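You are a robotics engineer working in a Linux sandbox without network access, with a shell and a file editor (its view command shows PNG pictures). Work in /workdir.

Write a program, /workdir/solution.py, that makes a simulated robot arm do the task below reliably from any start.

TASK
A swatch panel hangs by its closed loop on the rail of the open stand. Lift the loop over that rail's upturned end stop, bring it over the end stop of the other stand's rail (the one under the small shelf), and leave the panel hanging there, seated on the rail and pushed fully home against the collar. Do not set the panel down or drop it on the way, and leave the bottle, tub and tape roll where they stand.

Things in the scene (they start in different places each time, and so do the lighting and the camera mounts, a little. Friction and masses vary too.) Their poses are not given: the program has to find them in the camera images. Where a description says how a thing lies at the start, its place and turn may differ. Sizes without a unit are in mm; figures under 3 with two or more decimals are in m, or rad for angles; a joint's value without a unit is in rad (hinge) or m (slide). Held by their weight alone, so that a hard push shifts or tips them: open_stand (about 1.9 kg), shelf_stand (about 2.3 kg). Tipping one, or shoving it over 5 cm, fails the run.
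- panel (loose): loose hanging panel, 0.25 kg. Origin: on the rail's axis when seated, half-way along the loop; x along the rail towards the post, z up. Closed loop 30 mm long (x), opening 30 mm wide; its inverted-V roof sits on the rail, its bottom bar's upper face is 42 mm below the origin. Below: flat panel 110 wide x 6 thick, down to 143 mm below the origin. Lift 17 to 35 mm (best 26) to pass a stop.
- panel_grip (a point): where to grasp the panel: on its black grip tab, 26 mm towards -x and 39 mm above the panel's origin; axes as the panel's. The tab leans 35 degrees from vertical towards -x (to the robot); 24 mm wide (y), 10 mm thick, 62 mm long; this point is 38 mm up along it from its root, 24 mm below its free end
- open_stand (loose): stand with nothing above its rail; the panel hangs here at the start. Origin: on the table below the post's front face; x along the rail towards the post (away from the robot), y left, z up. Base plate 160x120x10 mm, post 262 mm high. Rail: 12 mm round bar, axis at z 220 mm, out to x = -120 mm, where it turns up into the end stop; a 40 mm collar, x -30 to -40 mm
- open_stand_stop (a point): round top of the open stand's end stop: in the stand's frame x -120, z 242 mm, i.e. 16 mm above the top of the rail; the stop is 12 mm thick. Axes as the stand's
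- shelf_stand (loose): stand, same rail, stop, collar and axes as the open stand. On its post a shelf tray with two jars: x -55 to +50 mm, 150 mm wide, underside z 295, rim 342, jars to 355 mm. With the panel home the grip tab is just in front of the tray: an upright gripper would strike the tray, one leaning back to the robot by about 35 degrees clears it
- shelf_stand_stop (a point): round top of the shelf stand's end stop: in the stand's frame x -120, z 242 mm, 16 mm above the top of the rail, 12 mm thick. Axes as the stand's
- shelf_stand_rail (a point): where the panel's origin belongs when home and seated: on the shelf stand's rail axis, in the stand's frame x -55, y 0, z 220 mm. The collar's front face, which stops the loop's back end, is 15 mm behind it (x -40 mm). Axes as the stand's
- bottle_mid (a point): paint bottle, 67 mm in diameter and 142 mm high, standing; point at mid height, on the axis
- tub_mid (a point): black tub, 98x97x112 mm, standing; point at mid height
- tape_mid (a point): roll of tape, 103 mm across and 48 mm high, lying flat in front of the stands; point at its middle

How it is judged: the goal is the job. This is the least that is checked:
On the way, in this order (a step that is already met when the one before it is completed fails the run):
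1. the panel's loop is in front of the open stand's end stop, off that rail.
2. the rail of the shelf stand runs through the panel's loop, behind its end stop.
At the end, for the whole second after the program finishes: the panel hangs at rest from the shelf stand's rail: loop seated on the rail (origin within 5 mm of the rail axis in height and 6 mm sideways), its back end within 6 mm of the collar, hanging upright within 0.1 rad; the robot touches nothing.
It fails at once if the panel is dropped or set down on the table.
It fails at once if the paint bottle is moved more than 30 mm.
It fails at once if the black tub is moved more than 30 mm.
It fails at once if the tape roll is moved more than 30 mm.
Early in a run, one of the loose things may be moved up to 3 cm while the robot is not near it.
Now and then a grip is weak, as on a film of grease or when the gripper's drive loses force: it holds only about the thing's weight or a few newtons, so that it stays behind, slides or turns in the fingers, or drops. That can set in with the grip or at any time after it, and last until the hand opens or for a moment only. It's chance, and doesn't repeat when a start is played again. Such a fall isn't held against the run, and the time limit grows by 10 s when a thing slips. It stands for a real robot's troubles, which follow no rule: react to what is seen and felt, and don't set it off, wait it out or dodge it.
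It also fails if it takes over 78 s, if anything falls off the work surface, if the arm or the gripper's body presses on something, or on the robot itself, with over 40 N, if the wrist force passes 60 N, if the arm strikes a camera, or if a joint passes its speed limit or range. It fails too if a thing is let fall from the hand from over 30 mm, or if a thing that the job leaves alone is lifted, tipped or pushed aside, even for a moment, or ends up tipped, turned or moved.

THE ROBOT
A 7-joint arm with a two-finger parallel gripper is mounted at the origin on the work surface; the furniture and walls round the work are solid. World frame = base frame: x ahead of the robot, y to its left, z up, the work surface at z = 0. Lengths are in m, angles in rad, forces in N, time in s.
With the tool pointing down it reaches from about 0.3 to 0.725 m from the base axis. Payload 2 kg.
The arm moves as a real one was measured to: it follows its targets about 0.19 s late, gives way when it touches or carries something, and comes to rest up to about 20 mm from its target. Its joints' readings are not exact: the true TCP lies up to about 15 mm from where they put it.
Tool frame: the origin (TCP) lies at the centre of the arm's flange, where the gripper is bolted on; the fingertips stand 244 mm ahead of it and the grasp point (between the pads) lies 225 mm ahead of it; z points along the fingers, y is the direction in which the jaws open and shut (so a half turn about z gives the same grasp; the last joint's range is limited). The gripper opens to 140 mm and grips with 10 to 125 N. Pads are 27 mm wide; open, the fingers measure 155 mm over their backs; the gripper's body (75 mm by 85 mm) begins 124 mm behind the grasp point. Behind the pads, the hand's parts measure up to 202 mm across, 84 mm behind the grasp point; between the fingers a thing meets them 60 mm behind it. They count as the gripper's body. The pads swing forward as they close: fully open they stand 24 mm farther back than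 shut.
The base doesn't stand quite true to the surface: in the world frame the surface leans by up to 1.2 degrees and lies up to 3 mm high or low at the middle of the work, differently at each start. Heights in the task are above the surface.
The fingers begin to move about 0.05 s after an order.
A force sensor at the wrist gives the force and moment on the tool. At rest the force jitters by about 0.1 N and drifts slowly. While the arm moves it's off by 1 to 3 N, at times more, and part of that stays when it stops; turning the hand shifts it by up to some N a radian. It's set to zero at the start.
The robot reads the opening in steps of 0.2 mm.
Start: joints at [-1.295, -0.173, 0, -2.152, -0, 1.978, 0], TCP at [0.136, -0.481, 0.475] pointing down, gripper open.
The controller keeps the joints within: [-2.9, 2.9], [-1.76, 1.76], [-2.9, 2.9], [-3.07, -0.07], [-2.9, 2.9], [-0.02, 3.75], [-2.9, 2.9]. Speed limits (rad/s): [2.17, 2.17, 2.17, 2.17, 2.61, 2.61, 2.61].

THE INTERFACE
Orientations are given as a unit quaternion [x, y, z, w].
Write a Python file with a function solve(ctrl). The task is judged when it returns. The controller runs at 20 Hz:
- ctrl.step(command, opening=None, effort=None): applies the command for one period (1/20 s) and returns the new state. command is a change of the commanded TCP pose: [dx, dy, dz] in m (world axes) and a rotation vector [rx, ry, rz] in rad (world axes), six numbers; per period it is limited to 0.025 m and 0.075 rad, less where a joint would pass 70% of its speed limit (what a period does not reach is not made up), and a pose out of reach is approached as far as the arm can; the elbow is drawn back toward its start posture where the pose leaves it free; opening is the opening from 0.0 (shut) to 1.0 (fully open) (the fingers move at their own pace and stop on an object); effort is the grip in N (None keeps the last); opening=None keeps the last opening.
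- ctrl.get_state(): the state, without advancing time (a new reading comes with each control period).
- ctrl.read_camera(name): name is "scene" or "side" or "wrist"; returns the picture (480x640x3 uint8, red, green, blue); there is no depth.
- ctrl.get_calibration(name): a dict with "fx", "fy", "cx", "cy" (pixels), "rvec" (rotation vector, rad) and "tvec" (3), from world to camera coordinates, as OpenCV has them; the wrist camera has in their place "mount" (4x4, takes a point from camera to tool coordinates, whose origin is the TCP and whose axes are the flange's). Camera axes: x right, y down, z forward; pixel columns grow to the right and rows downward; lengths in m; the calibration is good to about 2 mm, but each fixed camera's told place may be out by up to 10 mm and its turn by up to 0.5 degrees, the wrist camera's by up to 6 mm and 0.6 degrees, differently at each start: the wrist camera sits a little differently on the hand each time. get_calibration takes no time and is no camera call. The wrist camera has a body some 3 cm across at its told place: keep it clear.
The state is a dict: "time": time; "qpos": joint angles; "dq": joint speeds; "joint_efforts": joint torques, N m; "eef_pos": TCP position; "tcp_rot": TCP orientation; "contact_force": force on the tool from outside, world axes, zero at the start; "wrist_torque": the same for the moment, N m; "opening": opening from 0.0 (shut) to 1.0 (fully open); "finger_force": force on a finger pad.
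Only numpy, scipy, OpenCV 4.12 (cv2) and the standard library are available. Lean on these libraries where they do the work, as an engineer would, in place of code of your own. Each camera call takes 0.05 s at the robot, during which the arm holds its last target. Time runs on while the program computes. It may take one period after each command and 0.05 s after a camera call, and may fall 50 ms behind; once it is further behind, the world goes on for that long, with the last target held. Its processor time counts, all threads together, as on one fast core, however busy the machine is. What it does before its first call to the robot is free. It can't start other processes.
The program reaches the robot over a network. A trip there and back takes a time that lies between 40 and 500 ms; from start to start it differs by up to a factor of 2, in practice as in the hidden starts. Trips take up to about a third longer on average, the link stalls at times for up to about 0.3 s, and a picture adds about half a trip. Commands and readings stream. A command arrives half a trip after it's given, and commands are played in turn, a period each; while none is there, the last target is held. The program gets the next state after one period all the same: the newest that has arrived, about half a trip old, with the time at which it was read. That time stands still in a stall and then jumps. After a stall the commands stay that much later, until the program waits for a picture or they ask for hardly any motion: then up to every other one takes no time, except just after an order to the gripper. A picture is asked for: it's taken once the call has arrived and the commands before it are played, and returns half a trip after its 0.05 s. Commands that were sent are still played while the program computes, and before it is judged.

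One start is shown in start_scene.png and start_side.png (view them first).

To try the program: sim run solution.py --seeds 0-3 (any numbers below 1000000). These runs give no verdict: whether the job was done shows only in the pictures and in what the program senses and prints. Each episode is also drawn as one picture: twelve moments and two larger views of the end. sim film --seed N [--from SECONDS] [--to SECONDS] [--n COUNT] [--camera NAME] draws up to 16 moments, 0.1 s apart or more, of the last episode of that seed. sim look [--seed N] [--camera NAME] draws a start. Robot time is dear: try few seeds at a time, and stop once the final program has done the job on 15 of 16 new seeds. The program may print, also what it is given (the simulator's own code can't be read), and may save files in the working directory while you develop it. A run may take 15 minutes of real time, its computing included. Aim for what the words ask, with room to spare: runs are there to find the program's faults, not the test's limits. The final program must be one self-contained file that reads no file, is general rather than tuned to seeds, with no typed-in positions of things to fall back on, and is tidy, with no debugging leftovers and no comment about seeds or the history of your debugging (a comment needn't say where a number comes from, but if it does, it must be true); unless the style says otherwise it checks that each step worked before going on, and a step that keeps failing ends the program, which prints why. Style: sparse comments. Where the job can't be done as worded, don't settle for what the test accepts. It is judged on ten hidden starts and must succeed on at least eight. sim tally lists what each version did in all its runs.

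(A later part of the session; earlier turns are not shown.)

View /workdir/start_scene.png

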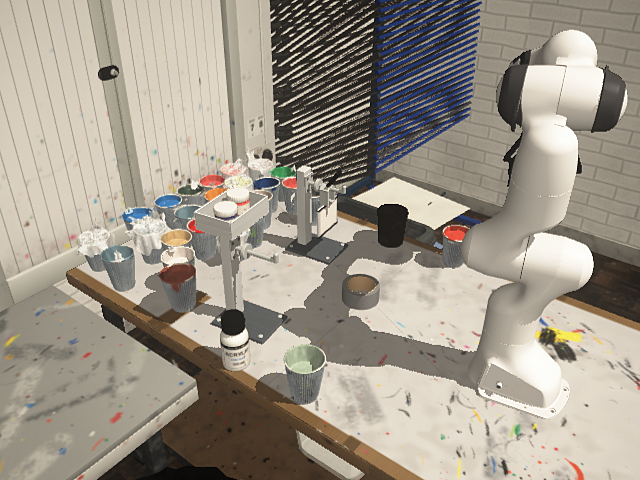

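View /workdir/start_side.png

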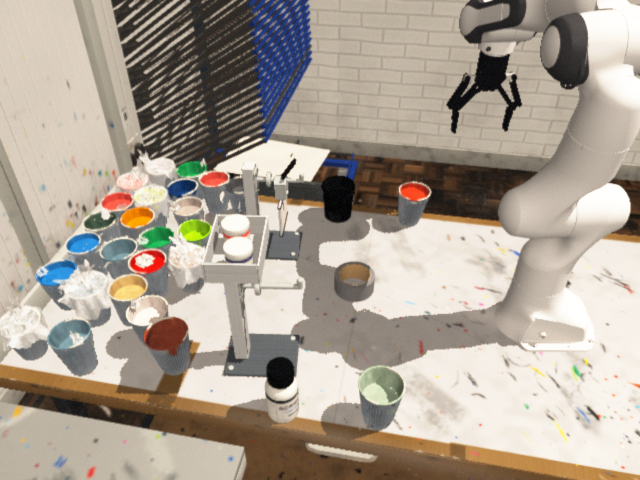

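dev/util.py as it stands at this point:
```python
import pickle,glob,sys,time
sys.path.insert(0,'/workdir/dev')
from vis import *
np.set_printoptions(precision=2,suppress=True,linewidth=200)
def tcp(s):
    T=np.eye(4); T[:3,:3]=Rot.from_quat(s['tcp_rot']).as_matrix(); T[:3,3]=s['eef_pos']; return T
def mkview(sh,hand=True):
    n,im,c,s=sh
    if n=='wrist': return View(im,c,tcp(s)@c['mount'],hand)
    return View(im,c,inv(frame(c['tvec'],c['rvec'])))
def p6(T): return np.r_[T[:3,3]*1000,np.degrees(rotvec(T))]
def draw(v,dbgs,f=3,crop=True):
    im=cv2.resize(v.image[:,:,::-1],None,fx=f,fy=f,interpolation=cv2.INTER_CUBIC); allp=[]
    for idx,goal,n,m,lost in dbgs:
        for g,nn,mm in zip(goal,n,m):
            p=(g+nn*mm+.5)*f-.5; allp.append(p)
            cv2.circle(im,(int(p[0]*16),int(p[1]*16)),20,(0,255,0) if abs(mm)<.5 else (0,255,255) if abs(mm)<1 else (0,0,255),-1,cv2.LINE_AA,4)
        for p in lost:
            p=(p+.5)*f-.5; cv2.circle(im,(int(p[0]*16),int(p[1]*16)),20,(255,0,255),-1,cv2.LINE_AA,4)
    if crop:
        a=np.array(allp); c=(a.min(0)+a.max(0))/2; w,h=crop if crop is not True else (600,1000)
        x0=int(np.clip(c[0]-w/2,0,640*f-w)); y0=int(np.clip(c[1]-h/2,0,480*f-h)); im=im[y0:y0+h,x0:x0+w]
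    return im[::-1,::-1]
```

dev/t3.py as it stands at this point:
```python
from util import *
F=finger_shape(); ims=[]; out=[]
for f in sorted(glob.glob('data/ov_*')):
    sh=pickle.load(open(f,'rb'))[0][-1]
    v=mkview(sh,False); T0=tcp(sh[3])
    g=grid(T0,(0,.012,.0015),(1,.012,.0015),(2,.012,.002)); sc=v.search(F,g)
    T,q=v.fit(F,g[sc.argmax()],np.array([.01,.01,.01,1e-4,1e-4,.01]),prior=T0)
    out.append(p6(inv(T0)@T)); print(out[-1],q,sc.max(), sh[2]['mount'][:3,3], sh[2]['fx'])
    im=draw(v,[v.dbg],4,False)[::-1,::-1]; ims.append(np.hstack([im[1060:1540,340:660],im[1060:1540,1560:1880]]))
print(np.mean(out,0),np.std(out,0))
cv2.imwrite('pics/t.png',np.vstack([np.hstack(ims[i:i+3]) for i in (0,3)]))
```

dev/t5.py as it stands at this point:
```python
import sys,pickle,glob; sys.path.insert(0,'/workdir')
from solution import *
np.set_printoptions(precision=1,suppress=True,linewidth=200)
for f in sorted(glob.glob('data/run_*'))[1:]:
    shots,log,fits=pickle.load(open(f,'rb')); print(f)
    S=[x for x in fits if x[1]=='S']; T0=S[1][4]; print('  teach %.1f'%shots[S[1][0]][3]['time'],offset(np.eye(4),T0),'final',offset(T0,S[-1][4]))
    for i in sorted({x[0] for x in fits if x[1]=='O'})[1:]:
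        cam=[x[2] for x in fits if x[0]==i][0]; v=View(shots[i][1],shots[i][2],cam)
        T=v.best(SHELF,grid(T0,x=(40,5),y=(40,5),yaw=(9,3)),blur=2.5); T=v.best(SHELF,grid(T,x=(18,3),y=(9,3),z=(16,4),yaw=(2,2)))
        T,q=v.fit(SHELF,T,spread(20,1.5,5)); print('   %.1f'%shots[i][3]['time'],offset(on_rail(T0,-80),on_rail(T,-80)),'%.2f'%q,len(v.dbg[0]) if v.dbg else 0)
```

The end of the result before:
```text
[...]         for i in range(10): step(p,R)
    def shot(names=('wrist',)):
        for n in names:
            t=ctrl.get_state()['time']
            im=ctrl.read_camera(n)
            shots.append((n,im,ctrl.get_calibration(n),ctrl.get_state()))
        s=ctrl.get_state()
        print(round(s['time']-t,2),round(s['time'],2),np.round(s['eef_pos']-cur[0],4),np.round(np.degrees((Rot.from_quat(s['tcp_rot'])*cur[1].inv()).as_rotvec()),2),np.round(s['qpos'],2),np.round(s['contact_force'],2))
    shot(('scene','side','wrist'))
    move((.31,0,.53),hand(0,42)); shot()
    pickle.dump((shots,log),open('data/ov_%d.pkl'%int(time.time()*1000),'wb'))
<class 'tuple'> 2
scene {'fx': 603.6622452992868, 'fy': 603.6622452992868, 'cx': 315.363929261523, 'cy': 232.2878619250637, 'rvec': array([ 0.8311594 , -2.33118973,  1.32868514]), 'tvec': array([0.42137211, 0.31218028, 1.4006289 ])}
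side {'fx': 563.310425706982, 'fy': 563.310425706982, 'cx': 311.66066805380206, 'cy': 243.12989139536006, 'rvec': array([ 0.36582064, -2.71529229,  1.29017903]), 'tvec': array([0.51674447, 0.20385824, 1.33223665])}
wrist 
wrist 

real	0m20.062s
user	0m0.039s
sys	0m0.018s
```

```bash
cd /workdir && nproc; mkdir -p data/looks; time (for s in $(seq 200 247); do echo $s; done | xargs -P 4 -I{} sh -c 'p=$(sim look --seed {} --camera side | sed "s/picture: //"); cp $p data/looks/side_{}.png'); ls data/looks | wc -l; md5sum data/looks/* | cut -c1-32 | sort -u | wc -l
```

```text
4
48
48

real	1m43.952s
user	0m2.179s
sys	0m1.285s
```

```bash
cd /workdir && python3 - <<'E'
import cv2,glob,numpy as np
fs=sorted(glob.glob('data/looks/side_*'))
ims=[]
for f in fs:
    im=cv2.imread(f); 
    if not ims: print(im.shape)
    im=cv2.resize(im,(640,480))[100:440,150:490]; im=cv2.resize(im,(250,250),interpolation=cv2.INTER_AREA); cv2.putText(im,f[-7:-4],(3,15),0,.5,(0,255,255),1); ims.append(im)
cv2.imwrite('pics/t.png',np.vstack([np.hstack(ims[i:i+8]) for i in range(0,48,8)]))
E
```

View /workdir/pics/t.png

```text
(480, 640, 3)
```

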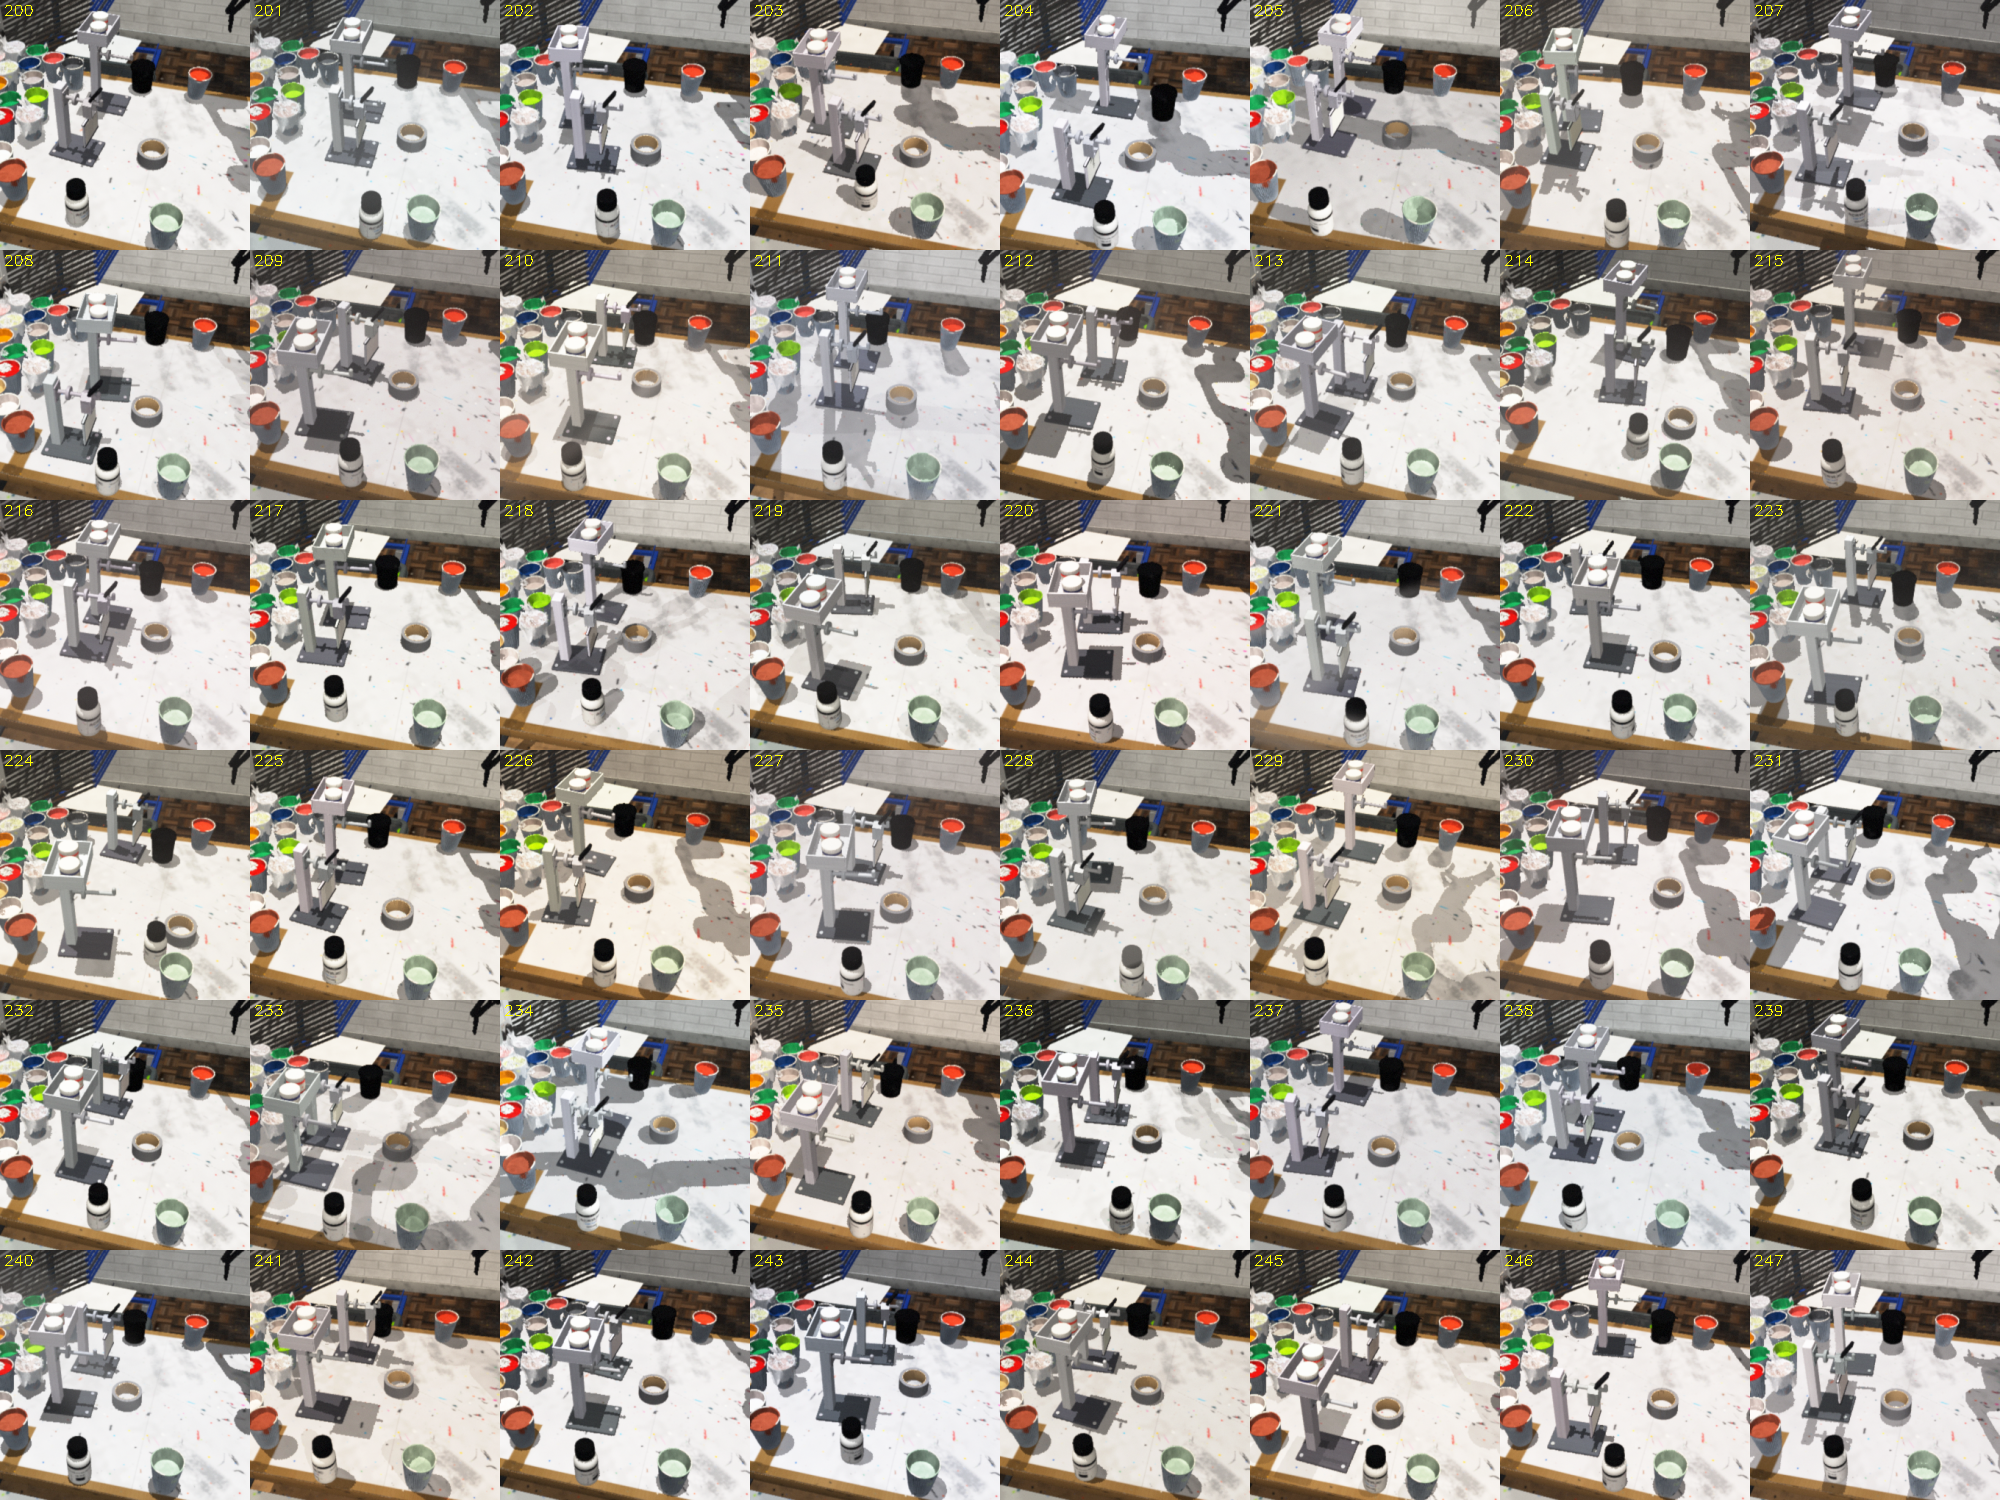

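```bash
cd /workdir && for s in 204 203 224 223; do (p=$(sim look --seed $s --camera scene | sed "s/picture: //"); cp $p data/looks/scene_$s.png) & done; wait; python3 - <<'E'
import cv2,glob,numpy as np,pickle
a=[]
for s,(x,y) in ((204,(370,240)),(203,(305,355)),(224,(362,358)),(223,(358,220))):
    im=cv2.imread('data/looks/side_%d.png'%s); a.append(cv2.resize(im[y-60:y+60,x-60:x+60],None,fx=4,fy=4,interpolation=cv2.INTER_CUBIC))
b=[]
for f in sorted(glob.glob('data/run_*')):
    shots,log,fits=pickle.load(open(f,'rb'))
    b.append(cv2.resize(shots[0][1][::-1,::-1,::-1],(320,240),interpolation=cv2.INTER_AREA))
b=b[-24:]
cv2.imwrite('pics/t.png',np.vstack([np.hstack(a)]+[np.hstack(b[i:i+6]) for i in range(0,24,6)]))
print(shots[0][2])
E
```

View /workdir/pics/t.png

```text
{'fx': 429.4568339016336, 'fy': 429.4568339016336, 'cx': 320.20150481143617, 'cy': 233.60883757690365, 'mount': array([[ 1.84718785e-04,  9.67808579e-01,  2.51687347e-01,
        -8.48966070e-02],
       [-9.99999918e-01,  2.69598708e-04, -3.02761239e-04,
        -2.36725030e-02],
       [-3.60869508e-04, -2.51687270e-01,  9.67808549e-01,
         2.03160729e-02],
       [ 0.00000000e+00,  0.00000000e+00,  0.00000000e+00,
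         1.00000000e+00]])}
```

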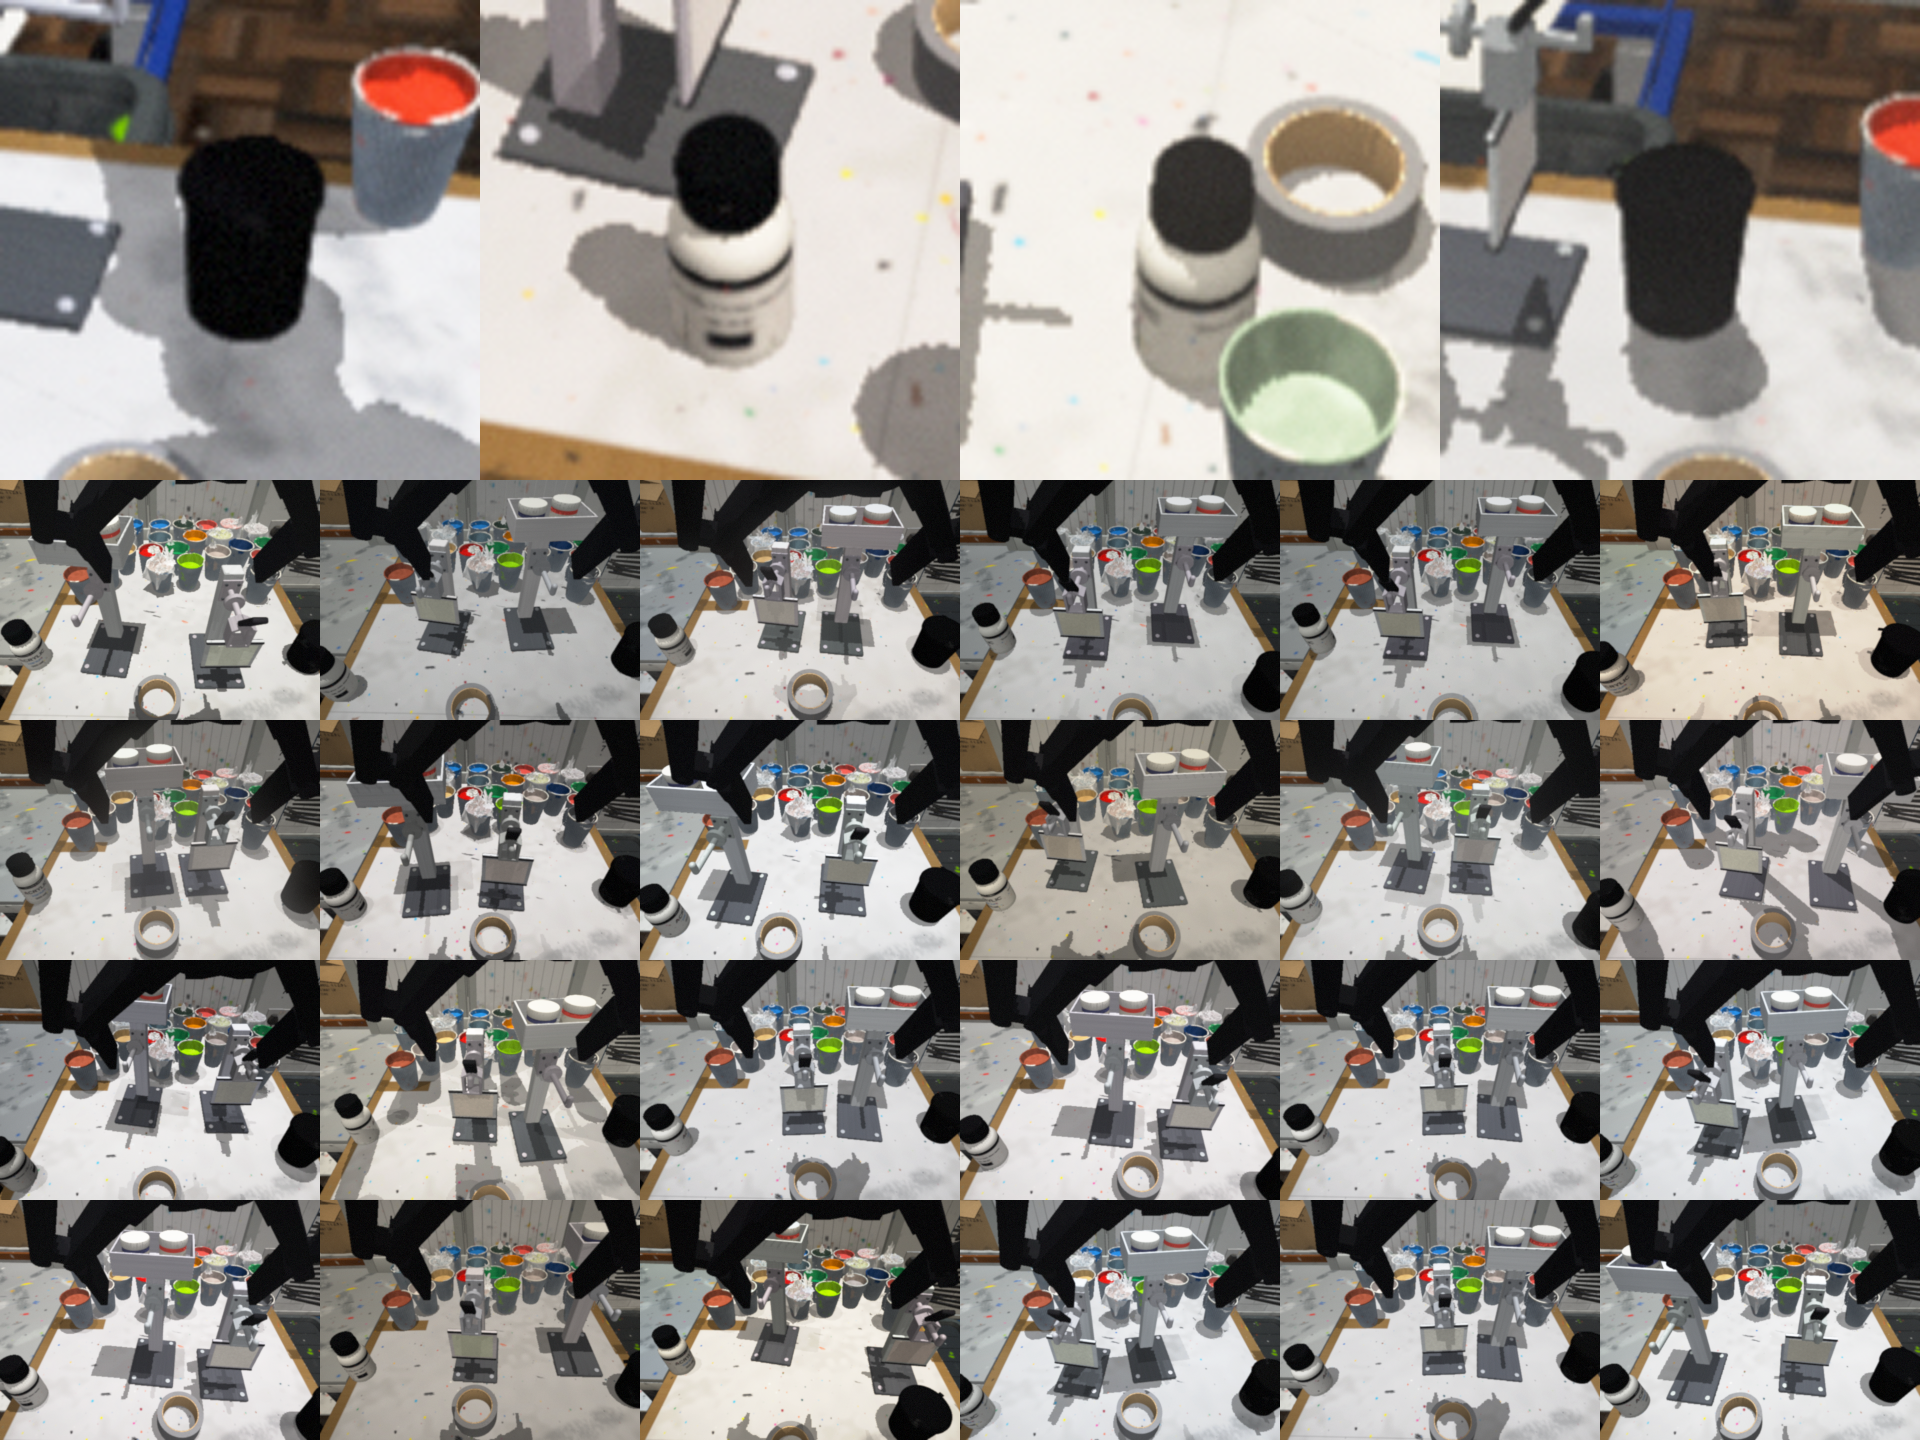

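```bash
cd /workdir && cat > dev/t9.py <<'E'
import sys,pickle,glob; sys.path.insert(0,'/workdir/dev')
from util import draw
from src import *
np.set_printoptions(precision=1,suppress=True,linewidth=200)
def drum(top,bottom,n=28):
    s=Shape()
    t=np.arange(n)[:,None]*2*np.pi/n; out=np.cos(t)*X+np.sin(t)*Y
    (z1,r1),(z0,r0)=top,bottom
    s.add(r1*out+z1*Z,np.cross(Z,out),Z,out,sign=1)
    s.add(r0*out+z0*Z,np.cross(Z,out),out,-Z,sign=1)
    return s
ims=[]
import itertools
data=[]
for f in sorted(glob.glob('data/run_*'))[3:]:
    shots,log,fits=pickle.load(open(f,'rb'))
    for i in (1,2):
        fs={x[1]:x for x in fits if x[0]==i}
        k='S' if i==1 else 'O'
        if k not in fs: continue
        v=View(shots[i][1],shots[i][2],fs[k][2]); st=fs[k][4]
        if fs[k][5]<.6: st=[x for x in fits if x[1]==k][0][4]@shift(-3,4,3)
        data.append((f,i,v,st))
for name,top,bot in (('tub',(112,46),(0,36)),('cap',(142,24),(112,25))):
    S=drum(top,bot); good=[]
    for f,i,v,st in data:
        best=None
        for y in (-240,-120,0,120,240):
            P=grid(st@shift(-170,y),x=(120,5),y=(60,5)); sc=v.score(S,P,blur=2,stride=1)
            if best is None or sc.max()>best[0]: best=(sc.max(),P[sc.argmax()])
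        T,q=v.fit(S,best[1],spread(np.array([10,10,1]),.2,.2),expect=20)
        print(name,f[-13:],i,'%.2f %.2f'%(best[0],q),offset(st,T)[:3])
        if best[0]>.7 and v.dbg: good.append((v,T)); c=v.project(apply(T,np.array([0,0,.1]))); 
        if best[0]>.7 and v.dbg and len([1 for n,_ in ims if n==name])<6:
            im=draw(v,[v.dbg],2,(320,400)); ims.append((name,im))
    # radii
    def tot(top,bot):
        S=drum(top,bot); return np.mean([v.score(S,grid(T,x=(6,.75),y=(4,.5)),blur=1,stride=1).max() for v,T in good])
    res=[(tot((top[0],top[1]+a),(bot[0]+c,bot[1]+b)),a,b,c) for a in np.arange(-3,3.1,1) for b in np.arange(-3,3.1,1) for c in ((0,) if name=='tub' else (-6,-3,0,3,6))]
    print(sorted(res)[-5:])
ims=[i for _,i in ims]
while len(ims)%6: ims.append(ims[0]*0)
cv2.imwrite('pics/t.png',np.vstack([np.hstack(ims[i:i+6]) for i in range(0,len(ims),6)]))
E
python3 dev/t9.py
```

View /workdir/pics/t.png

```text
tub 217074934.pkl 1 0.49 0.00 [-160.  245.    0.]
tub 217074934.pkl 2 0.93 0.44 [-190.4    0.3    0.2]
tub 217452741.pkl 1 0.45 0.00 [-105.  195.    0.]
tub 217452741.pkl 2 0.45 0.93 [ -37.3 -232.     0.2]
tub 217483179.pkl 1 0.70 0.76 [-162.6 -233.3    0.1]
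tub 217483179.pkl 2 0.45 0.00 [ -55. -240.   -0.]
tub 217655607.pkl 1 0.93 0.86 [ -87.7 -232.9   -0.1]
tub 217655607.pkl 2 0.39 0.00 [ -50. -155.    0.]
tub 217661520.pkl 1 0.46 0.31 [ -48.1 -275.6   -0. ]
tub 217661520.pkl 2 0.34 0.00 [ -65. -180.   -0.]
tub 217950432.pkl 1 0.44 0.32 [ -46.7 -275.7    0.1]
tub 217950432.pkl 2 0.34 0.00 [ -65. -180.    0.]
tub 217951029.pkl 1 0.90 0.82 [-135.6 -228.     0.2]
tub 217951029.pkl 2 0.36 0.00 [-100. -160.   -0.]
tub 217957356.pkl 1 0.41 0.00 [-115.    5.   -0.]
tub 217957356.pkl 2 0.73 0.72 [-143.9 -232.7    0.2]
tub 217966350.pkl 1 0.50 0.00 [-70. 190.  -0.]
tub 217966350.pkl 2 0.46 0.00 [-125.  155.    0.]
tub 218384135.pkl 1 0.45 0.46 [-113.8  125.     0. ]
tub 218384135.pkl 2 0.92 0.82 [ -68.3 -212.9    0. ]
tub 218386666.pkl 1 0.70 0.78 [-102.6 -259.4   -0.1]
tub 218386666.pkl 2 0.39 0.00 [-85. 205.  -0.]
tub 218387602.pkl 1 0.35 0.00 [-80.  10.   0.]
tub 218387602.pkl 2 0.45 0.00 [-190. -280.    0.]
tub 218398111.pkl 1 0.94 0.80 [ -90.5 -171.4   -0. ]
tub 218398111.pkl 2 0.37 0.00 [-180.  300.    0.]
tub 218539666.pkl 1 0.39 0.00 [-100.   45.   -0.]
tub 218539666.pkl 2 0.94 0.86 [-168.8 -159.6    0.2]
tub 218607603.pkl 1 0.91 0.93 [ -53.7 -222.2   -0.1]
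tub 218607603.pkl 2 0.30 0.00 [-125. -125.    0.]
tub 218721386.pkl 1 0.93 0.86 [ -55.8 -209.5   -0.1]
tub 218721386.pkl 2 0.43 0.00 [ -80. -115.   -0.]
tub 218774391.pkl 1 0.32 0.00 [-110.   10.   -0.]
tub 218774391.pkl 2 0.95 0.71 [-161.7 -197.4    0.3]
tub 219016209.pkl 1 0.93 0.86 [ -55.9 -209.5   -0.1]
tub 219016209.pkl 2 0.43 0.00 [ -80. -115.   -0.]
tub 219016328.pkl 1 0.54 0.65 [-195.7 -236.1   -0.1]
tub 219016328.pkl 2 0.38 0.00 [-70. -85.  -0.]
tub 219114239.pkl 1 0.33 0.00 [-135.   90.   -0.]
tub 219114239.pkl 2 0.94 0.75 [-161.8 -197.5    0.4]
tub 219124600.pkl 1 0.92 0.79 [-144.9 -141.8    0.3]
tub 219124600.pkl 2 0.41 0.00 [-235.   -5.    0.]
tub 219237428.pkl 1 0.52 0.00 [-155.  245.    0.]
tub 219237428.pkl 2 0.71 0.83 [-187.8   -5.     0.2]
tub 219260308.pkl 1 0.54 0.65 [-195.8 -236.1   -0.1]
tub 219260308.pkl 2 0.38 0.00 [-70. -85.   0.]
tub 219264541.pkl 1 0.93 0.86 [ -55.9 -209.5   -0. ]
tub 219264541.pkl 2 0.42 0.00 [ -80. -115.    0.]
tub 219266259.pkl 1 0.46 0.46 [-113.8  125.     0. ]
tub 219266259.pkl 2 0.93 0.82 [ -68.4 -212.9    0.1]
[(np.float32(0.9140506), np.float64(-1.0), np.float64(3.0), 0), (np.float32(0.91512823), np.float64(-1.0), np.float64(1.0), 0), (np.float32(0.91651696), np.float64(0.0), np.float64(2.0), 0), (np.float32(0.9165931), np.float64(0.0), np.float64(1.0), 0), (np.float32(0.9169608), np.float64(-1.0), np.float64(2.0), 0)]
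cap 217074934.pkl 1 0.92 0.54 [-166.7  236.2    0.2]
cap 217074934.pkl 2 0.36 0.32 [-115.9  268.3   -0. ]
cap 217452741.pkl 1 0.94 0.54 [-116.3  187.7    0.2]
cap 217452741.pkl 2 0.53 0.50 [-129.9 -163.6    0. ]
cap 217483179.pkl 1 0.48 0.54 [-227.8 -164.    -0.1]
cap 217483179.pkl 2 0.76 0.48 [-241.3  190.3    0.1]
cap 217655607.pkl 1 0.60 0.57 [-168.6 -165.2    0.1]
cap 217655607.pkl 2 0.78 0.54 [-164.8  257.5    0.1]
cap 217661520.pkl 1 0.52 0.36 [-53.3 119.9   0. ]
cap 217661520.pkl 2 0.96 0.57 [-77.9 234.1   0.2]
cap 217950432.pkl 1 0.51 0.43 [-51.6 120.    0.1]
cap 217950432.pkl 2 0.96 0.63 [-77.5 234.    0.1]
cap 217951029.pkl 1 0.54 0.54 [-208.9 -161.5   -0. ]
cap 217951029.pkl 2 0.79 0.68 [-204.8  240.7    0.1]
cap 217957356.pkl 1 0.77 0.65 [-90.4 300.2   0. ]
cap 217957356.pkl 2 0.43 0.32 [-159.2   25.3    0. ]
cap 217966350.pkl 1 0.94 0.64 [-79.9 183.2   0.2]
cap 217966350.pkl 2 0.47 0.21 [-136.8  129.3   -0.1]
cap 218384135.pkl 1 0.95 0.54 [-121.7  118.7    0.2]
cap 218384135.pkl 2 0.60 0.57 [-152.6 -150.     0. ]
cap 218386666.pkl 1 0.48 0.32 [-183.4 -188.1    0.1]
cap 218386666.pkl 2 0.97 0.50 [-167.1  155.3    0.2]
cap 218387602.pkl 1 0.75 0.59 [-214.9  242.     0.1]
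cap 218387602.pkl 2 0.42 0.50 [-246.1 -202.9    0. ]
cap 218398111.pkl 1 0.46 0.39 [-172.6 -120.5    0. ]
cap 218398111.pkl 2 0.49 0.60 [-215.1  253.3    0.1]
cap 218539666.pkl 1 0.43 0.00 [-100.  180.    0.]
cap 218539666.pkl 2 0.47 0.36 [-148.1  190.8    0.1]
cap 218607603.pkl 1 0.58 0.00 [-115.  105.    0.]
cap 218607603.pkl 2 0.80 0.67 [-106.3  293.2    0.1]
cap 218721386.pkl 1 0.56 0.43 [-144.7 -145.1    0.1]
cap 218721386.pkl 2 0.48 0.45 [-194.1  250.5    0.1]
cap 218774391.pkl 1 0.56 0.00 [-140.   35.   -0.]
cap 218774391.pkl 2 0.51 0.00 [-110.  150.   -0.]
cap 219016209.pkl 1 0.56 0.54 [-146.6 -145.7   -0. ]
cap 219016209.pkl 2 0.49 0.41 [-194.2  250.4    0. ]
cap 219016328.pkl 1 0.50 0.43 [-172.1  150.4   -0. ]
cap 219016328.pkl 2 0.93 0.46 [-199.1  204.2    0.2]
cap 219114239.pkl 1 0.57 0.18 [-134.7   32.7   -0.1]
cap 219114239.pkl 2 0.51 0.00 [-110.  150.    0.]
cap 219124600.pkl 1 0.57 0.00 [-100.   35.   -0.]
cap 219124600.pkl 2 0.63 0.32 [ -85.5 -126.    -0. ]
cap 219237428.pkl 1 0.95 0.54 [-165.7  235.8    0.2]
cap 219237428.pkl 2 0.36 0.29 [-112.7  257.8   -0.1]
cap 219260308.pkl 1 0.49 0.39 [-172.1  150.3    0. ]
cap 219260308.pkl 2 0.94 0.46 [-199.1  204.2    0.2]
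cap 219264541.pkl 1 0.53 0.00 [-160.   95.    0.]
cap 219264541.pkl 2 0.48 0.41 [-194.2  250.4    0. ]
cap 219266259.pkl 1 0.95 0.54 [-121.7  118.6    0.2]
cap 219266259.pkl 2 0.59 0.46 [-153.3 -150.9    0. ]
[(np.float32(0.89383084), np.float64(-1.0), np.float64(0.0), -3), (np.float32(0.8941954), np.float64(0.0), np.float64(-1.0), -3), (np.float32(0.8943332), np.float64(0.0), np.float64(0.0), 0), (np.float32(0.8956176), np.float64(1.0), np.float64(0.0), 0), (np.float32(0.897731), np.float64(0.0), np.float64(0.0), -3)]
```

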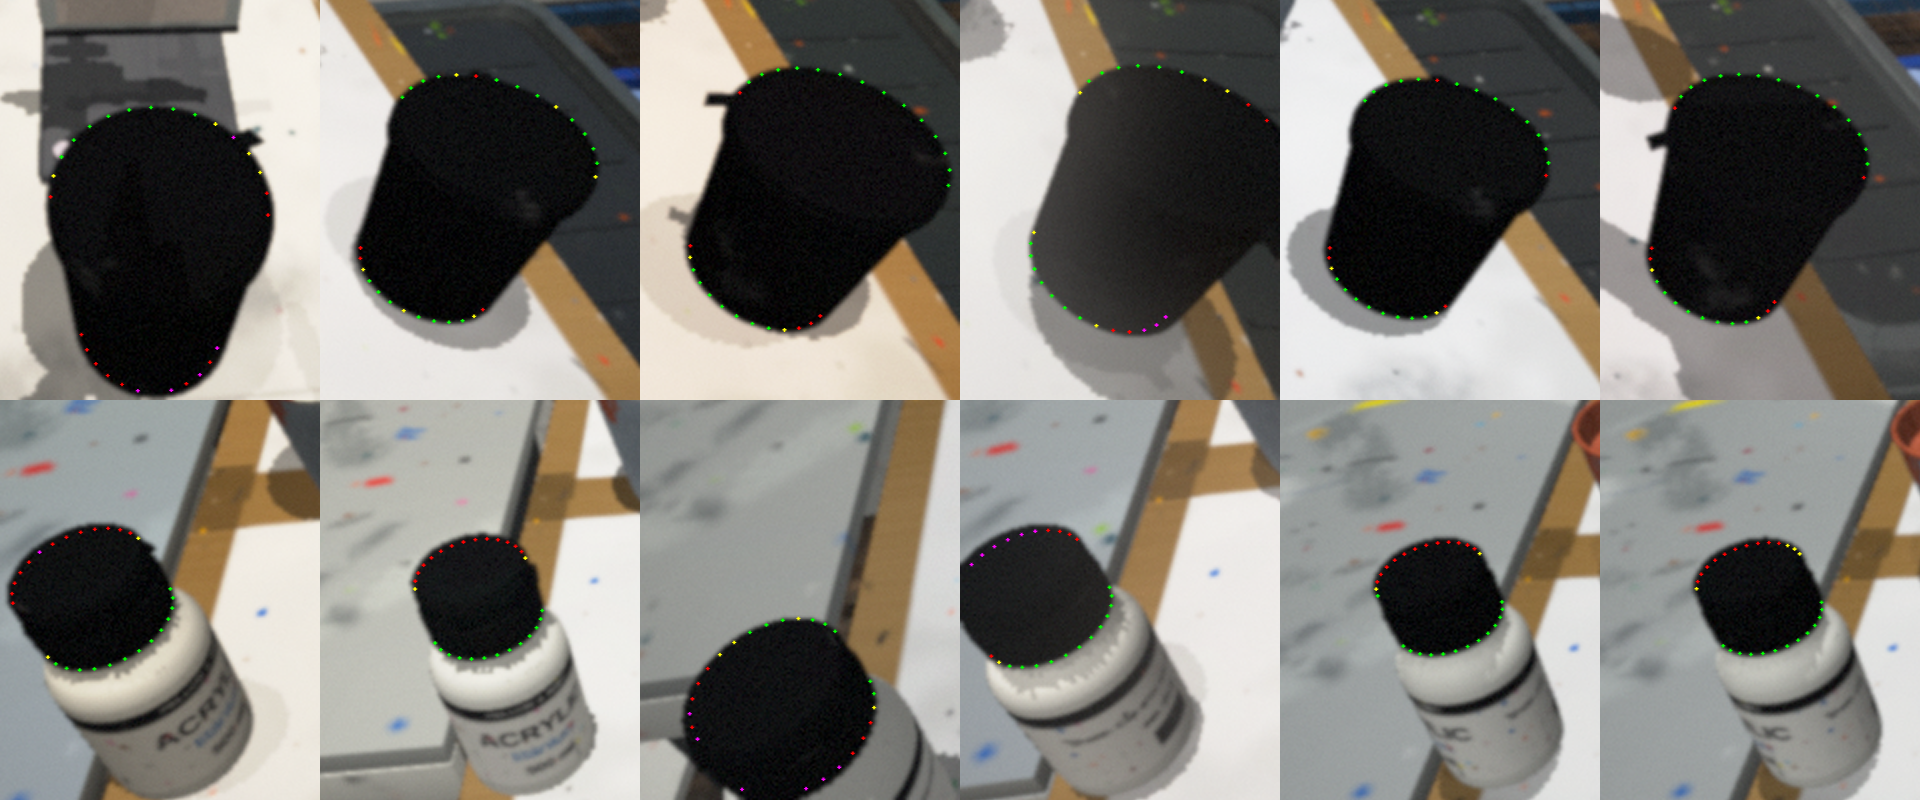

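```bash
cd /workdir && cat > dev/t10.py <<'E'
import sys,pickle,glob; sys.path.insert(0,'/workdir/dev')
from src import *
np.set_printoptions(precision=0,suppress=True,linewidth=200)
def drum(top,bottom,n=28):
    s=Shape()
    t=np.arange(n)[:,None]*2*np.pi/n; out=np.cos(t)*X+np.sin(t)*Y
    (z1,r1),(z0,r0)=top,bottom
    s.add(r1*out+z1*Z,np.cross(Z,out),Z,out,sign=1)
    s.add(r0*out+z0*Z,np.cross(Z,out),out,-Z,sign=1)
    for u in np.linspace(.1,.8,5):
        for k in (1,-1): s.add((z0+u*(z1-z0))*Z[None],k*Z,radius=r0+u*(r1-r0)*.7,sign=1)
    return s
TUB,CAP=drum((112,46),(0,38)),drum((142,24),(109,24.5))
c=[s[2] for s in pickle.load(open(sorted(glob.glob('data/ov_*'))[0],'rb'))[0] if s[0]=='side'][0]
for f in sorted(glob.glob('data/looks/side_*')):
    v=View(cv2.imread(f)[:,:,::-1].copy(),c,inv(frame(c['tvec'],c['rvec'])),False)
    P=np.concatenate([grid(frame([.67,0,0]),x=(140,7),y=(340,7))@frame(rotvec=a*Z) for a in np.arange(-.4,.41,.1)])
    sc=np.concatenate([v.score(OPEN,b,blur=2) for b in np.array_split(P,9)])
    a=P[sc.argmax()]; b=P[np.where(norm(P[:,:2,3]-a[:2,3],axis=1)>.12,sc,-1).argmax()]
    out=[]
    st=sorted((a,b),key=lambda T:T[1,3])
    for T,S,yc in zip(st,(TUB,CAP),(-.28,.28)):
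        T=v.best(OPEN,grid(T,x=(8,2),y=(12,2),yaw=(4,2)),blur=1); T,q=v.fit(OPEN,T,spread(np.array([10,10,3]),1,4))
        G=grid(frame([.5,yc,0]),x=(200,3),y=(160,3)); s=v.score(S,G,blur=1.5,stride=1); B=G[s.argmax()]
        x,y=offset(T,B)[:2]; r=47 if S is TUB else 28
        dy=max(abs(y)-60,0); edge=x+np.sqrt(max(r*r-dy*dy,0)) if dy<r else np.nan
        out+=['| st',T[:2,3]*1000,'%.2f'%q,'obj',B[:2,3]*1000,'%.2f'%s.max(),'rel',np.array([x,y]),'edge %.0f'%edge]
    print(f[-7:-4],*out)
E
python3 dev/t10.py
```

```text
200 | st [ 662. -177.] 0.66 obj [ 524. -301.] 0.90 rel [-133. -129.] edge nan | st [687.  87.] 0.77 obj [560. 346.] 0.97 rel [-149.  247.] edge nan
201 | st [ 640. -140.] 0.57 obj [ 473. -352.] 0.82 rel [-228. -144.] edge nan | st [603.  81.] 0.79 obj [431. 358.] 0.97 rel [-159.  285.] edge nan
202 | st [719. -58.] 0.55 obj [ 554. -298.] 0.91 rel [-203. -209.] edge nan | st [621. 118.] 0.80 obj [470. 361.] 0.97 rel [-120.  260.] edge nan
203 | st [711. -32.] 0.67 obj [ 458. -364.] 0.92 rel [-264. -323.] edge nan | st [585. 133.] 0.69 obj [473. 271.] 0.96 rel [-116.  134.] edge nan
204 | st [ 622. -162.] 0.79 obj [ 413. -163.] 0.92 rel [-209.   -4.] edge -162 | st [613. 248.] 0.76 obj [467. 397.] 0.95 rel [-150.  145.] edge nan
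205 | st [ 678. -161.] 0.70 obj [ 518. -301.] 0.86 rel [-148. -153.] edge nan | st [692.  52.] 0.69 obj [569. 379.] 0.96 rel [-133.  323.] edge nan
206 | st [727. -46.] 0.63 obj [ 557. -274.] 0.86 rel [-209. -193.] edge nan | st [710. 120.] 0.73 obj [440. 385.] 0.96 rel [-264.  270.] edge nan
207 | st [ 661. -209.] 0.76 obj [ 560. -337.] 0.87 rel [ -95. -133.] edge nan | st [663. 185.] 0.78 obj [485. 328.] 0.96 rel [-173.  150.] edge nan
208 | st [603.  17.] 0.65 obj [ 470. -301.] 0.87 rel [-173. -298.] edge nan | st [638. 274.] 0.70 obj [461. 385.] 0.97 rel [-173.  117.] edge nan
209 | st [632. -88.] 0.65 obj [ 437. -337.] 0.89 rel [-161. -273.] edge nan | st [657. 201.] 0.69 obj [488. 364.] 0.92 rel [-154.  177.] edge nan
210 | st [ 629. -160.] 0.69 obj [ 512. -295.] 0.88 rel [-127. -125.] edge nan | st [602. 193.] 0.81 obj [554. 394.] 0.94 rel [-40. 203.] edge nan
211 | st [ 650. -134.] 0.68 obj [ 578. -277.] 0.79 rel [ -79. -140.] edge nan | st [642.  67.] 0.79 obj [530. 382.] 0.96 rel [-89. 322.] edge nan
212 | st [643. -78.] 0.79 obj [ 581. -304.] 0.71 rel [ -87. -218.] edge nan | st [680. 153.] 0.79 obj [488. 340.] 0.97 rel [-180.  199.] edge nan
213 | st [628.  -0.] 0.73 obj [ 503. -277.] 0.86 rel [-118. -280.] edge nan | st [666. 169.] 0.75 obj [485. 358.] 0.97 rel [-205.  162.] edge nan
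214 | st [ 573. -208.] 0.58 obj [ 374. -235.] 0.85 rel [-194.  -54.] edge -147 | st [547.  19.] 0.75 obj [413. 250.] 0.97 rel [-100.  248.] edge nan
215 | st [ 658. -219.] 0.66 obj [ 461. -322.] 0.88 rel [-204.  -89.] edge -167 | st [678.  94.] 0.76 obj [533. 376.] 0.96 rel [-101.  300.] edge nan
216 | st [636. -99.] 0.68 obj [ 488. -298.] 0.85 rel [-153. -195.] edge nan | st [658.  74.] 0.76 obj [521. 367.] 0.97 rel [-121.  300.] edge nan
217 | st [673. -82.] 0.71 obj [ 548. -325.] 0.90 rel [-154. -225.] edge nan | st [693. 106.] 0.70 obj [545. 331.] 0.97 rel [-124.  239.] edge nan
218 | st [ 665. -129.] 0.66 obj [ 560. -286.] 0.86 rel [ -93. -164.] edge nan | st [665. 136.] 0.76 obj [521. 334.] 0.96 rel [-124.  212.] edge nan
219 | st [ 674. -156.] 0.67 obj [ 452. -331.] 0.88 rel [-250. -131.] edge nan | st [629. 210.] 0.78 obj [554. 355.] 0.93 rel [-85. 139.] edge nan
220 | st [650. -55.] 0.64 obj [ 491. -289.] 0.92 rel [-203. -196.] edge nan | st [631. 152.] 0.71 obj [485. 379.] 0.96 rel [-94. 253.] edge nan
221 | st [704.  -7.] 0.58 obj [ 452. -295.] 0.88 rel [-232. -304.] edge nan | st [626. 216.] 0.75 obj [464. 388.] 0.94 rel [-146.  186.] edge nan
222 | st [ 711. -142.] 0.53 obj [ 491. -337.] 0.88 rel [-253. -150.] edge nan | st [567. 101.] 0.80 obj [431. 352.] 0.97 rel [-116.  261.] edge nan
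223 | st [ 651. -222.] 0.73 obj [ 464. -235.] 0.89 rel [-187.  -13.] edge -140 | st [610. 251.] 0.66 obj [500. 367.] 0.93 rel [-98. 126.] edge nan
224 | st [ 606. -210.] 0.67 obj [ 422. -202.] 0.88 rel [-184.  -11.] edge -137 | st [598. 259.] 0.60 obj [359. 265.] 0.91 rel [-236.   41.] edge -208
225 | st [676. -52.] 0.67 obj [ 572. -253.] 0.87 rel [-119. -192.] edge nan | st [690. 158.] 0.75 obj [530. 367.] 0.97 rel [-175.  196.] edge nan
226 | st [ 703. -106.] 0.68 obj [ 602. -322.] 0.88 rel [ -79. -225.] edge nan | st [694. 152.] 0.75 obj [479. 361.] 0.97 rel [-184.  237.] edge nan
227 | st [616. -77.] 0.67 obj [ 479. -274.] 0.83 rel [-135. -198.] edge nan | st [597. 190.] 0.81 obj [476. 388.] 0.97 rel [-85. 216.] edge nan
228 | st [689. -51.] 0.58 obj [ 533. -256.] 0.85 rel [-188. -176.] edge nan | st [663. 165.] 0.66 obj [401. 364.] 0.94 rel [-272.  186.] edge nan
229 | st [ 652. -195.] 0.74 obj [ 461. -289.] 0.88 rel [-185. -104.] edge -170 | st [685. 143.] 0.77 obj [581. 382.] 0.95 rel [-115.  234.] edge nan
230 | st [ 623. -171.] 0.73 obj [ 470. -337.] 0.87 rel [-180. -136.] edge nan | st [638. 131.] 0.78 obj [485. 370.] 0.96 rel [-115.  259.] edge nan
231 | st [706. -54.] 0.64 obj [ 605. -310.] 0.88 rel [-106. -254.] edge nan | st [699. 150.] 0.72 obj [485. 376.] 0.96 rel [-231.  209.] edge nan
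232 | st [ 650. -162.] 0.74 obj [ 554. -304.] 0.52 rel [ -88. -147.] edge nan | st [635. 166.] 0.80 obj [497. 346.] 0.93 rel [-142.  177.] edge nan
233 | st [719.  31.] 0.58 obj [ 599. -241.] 0.87 rel [-122. -271.] edge nan | st [707. 201.] 0.77 obj [524. 385.] 0.96 rel [-185.  182.] edge nan
234 | st [632. -64.] 0.62 obj [ 545. -313.] 0.82 rel [ -63. -257.] edge nan | st [647. 124.] 0.75 obj [527. 358.] 0.95 rel [-133.  227.] edge nan
235 | st [ 643. -123.] 0.74 obj [ 515. -268.] 0.72 rel [-111. -158.] edge nan | st [642. 234.] 0.68 obj [458. 361.] 0.97 rel [-188.  121.] edge nan
236 | st [ 641. -110.] 0.73 obj [ 554. -316.] 0.82 rel [-113. -193.] edge nan | st [665. 100.] 0.77 obj [437. 340.] 0.97 rel [-207.  258.] edge nan
237 | st [ 706. -226.] 0.72 obj [ 533. -310.] 0.87 rel [-168.  -94.] edge -136 | st [719. 159.] 0.78 obj [533. 361.] 0.97 rel [-158.  224.] edge nan
238 | st [660. -77.] 0.73 obj [ 581. -313.] 0.84 rel [ -83. -234.] edge nan | st [690.  91.] 0.81 obj [563. 367.] 0.97 rel [-102.  287.] edge nan
239 | st [ 681. -130.] 0.58 obj [ 518. -322.] 0.93 rel [-143. -208.] edge nan | st [648.  46.] 0.66 obj [467. 322.] 0.97 rel [-183.  275.] edge nan
240 | st [683. -96.] 0.70 obj [ 554. -292.] 0.90 rel [-132. -195.] edge nan | st [702. 113.] 0.77 obj [548. 373.] 0.97 rel [-125.  275.] edge nan
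241 | st [ 667. -178.] 0.76 obj [ 569. -331.] 0.65 rel [-100. -151.] edge nan | st [686. 129.] 0.80 obj [563. 370.] 0.96 rel [-114.  246.] edge nan
242 | st [ 641. -104.] 0.59 obj [ 449. -355.] 0.92 rel [-169. -268.] edge nan | st [606. 159.] 0.78 obj [527. 373.] 0.98 rel [-63. 220.] edge nan
243 | st [ 599. -176.] 0.69 obj [ 470. -319.] 0.92 rel [-151. -120.] edge nan | st [619. 125.] 0.71 obj [509. 289.] 0.93 rel [-90. 176.] edge nan
244 | st [ 690. -116.] 0.59 obj [ 551. -349.] 0.90 rel [-155. -222.] edge nan | st [657. 131.] 0.84 obj [536. 358.] 0.97 rel [-139.  216.] edge nan
245 | st [632. -89.] 0.71 obj [ 467. -301.] 0.90 rel [-147. -225.] edge nan | st [613. 292.] 0.76 obj [419. 367.] 0.97 rel [-197.   68.] edge -170
246 | st [ 644. -214.] 0.76 obj [ 446. -322.] 0.90 rel [-211.  -79.] edge -169 | st [630. 248.] 0.79 obj [446. 370.] 0.97 rel [-175.  134.] edge nan
247 | st [ 656. -105.] 0.71 obj [ 521. -298.] 0.90 rel [-162. -171.] edge nan | st [670. 124.] 0.78 obj [533. 364.] 0.96 rel [-115.  251.] edge nan
```

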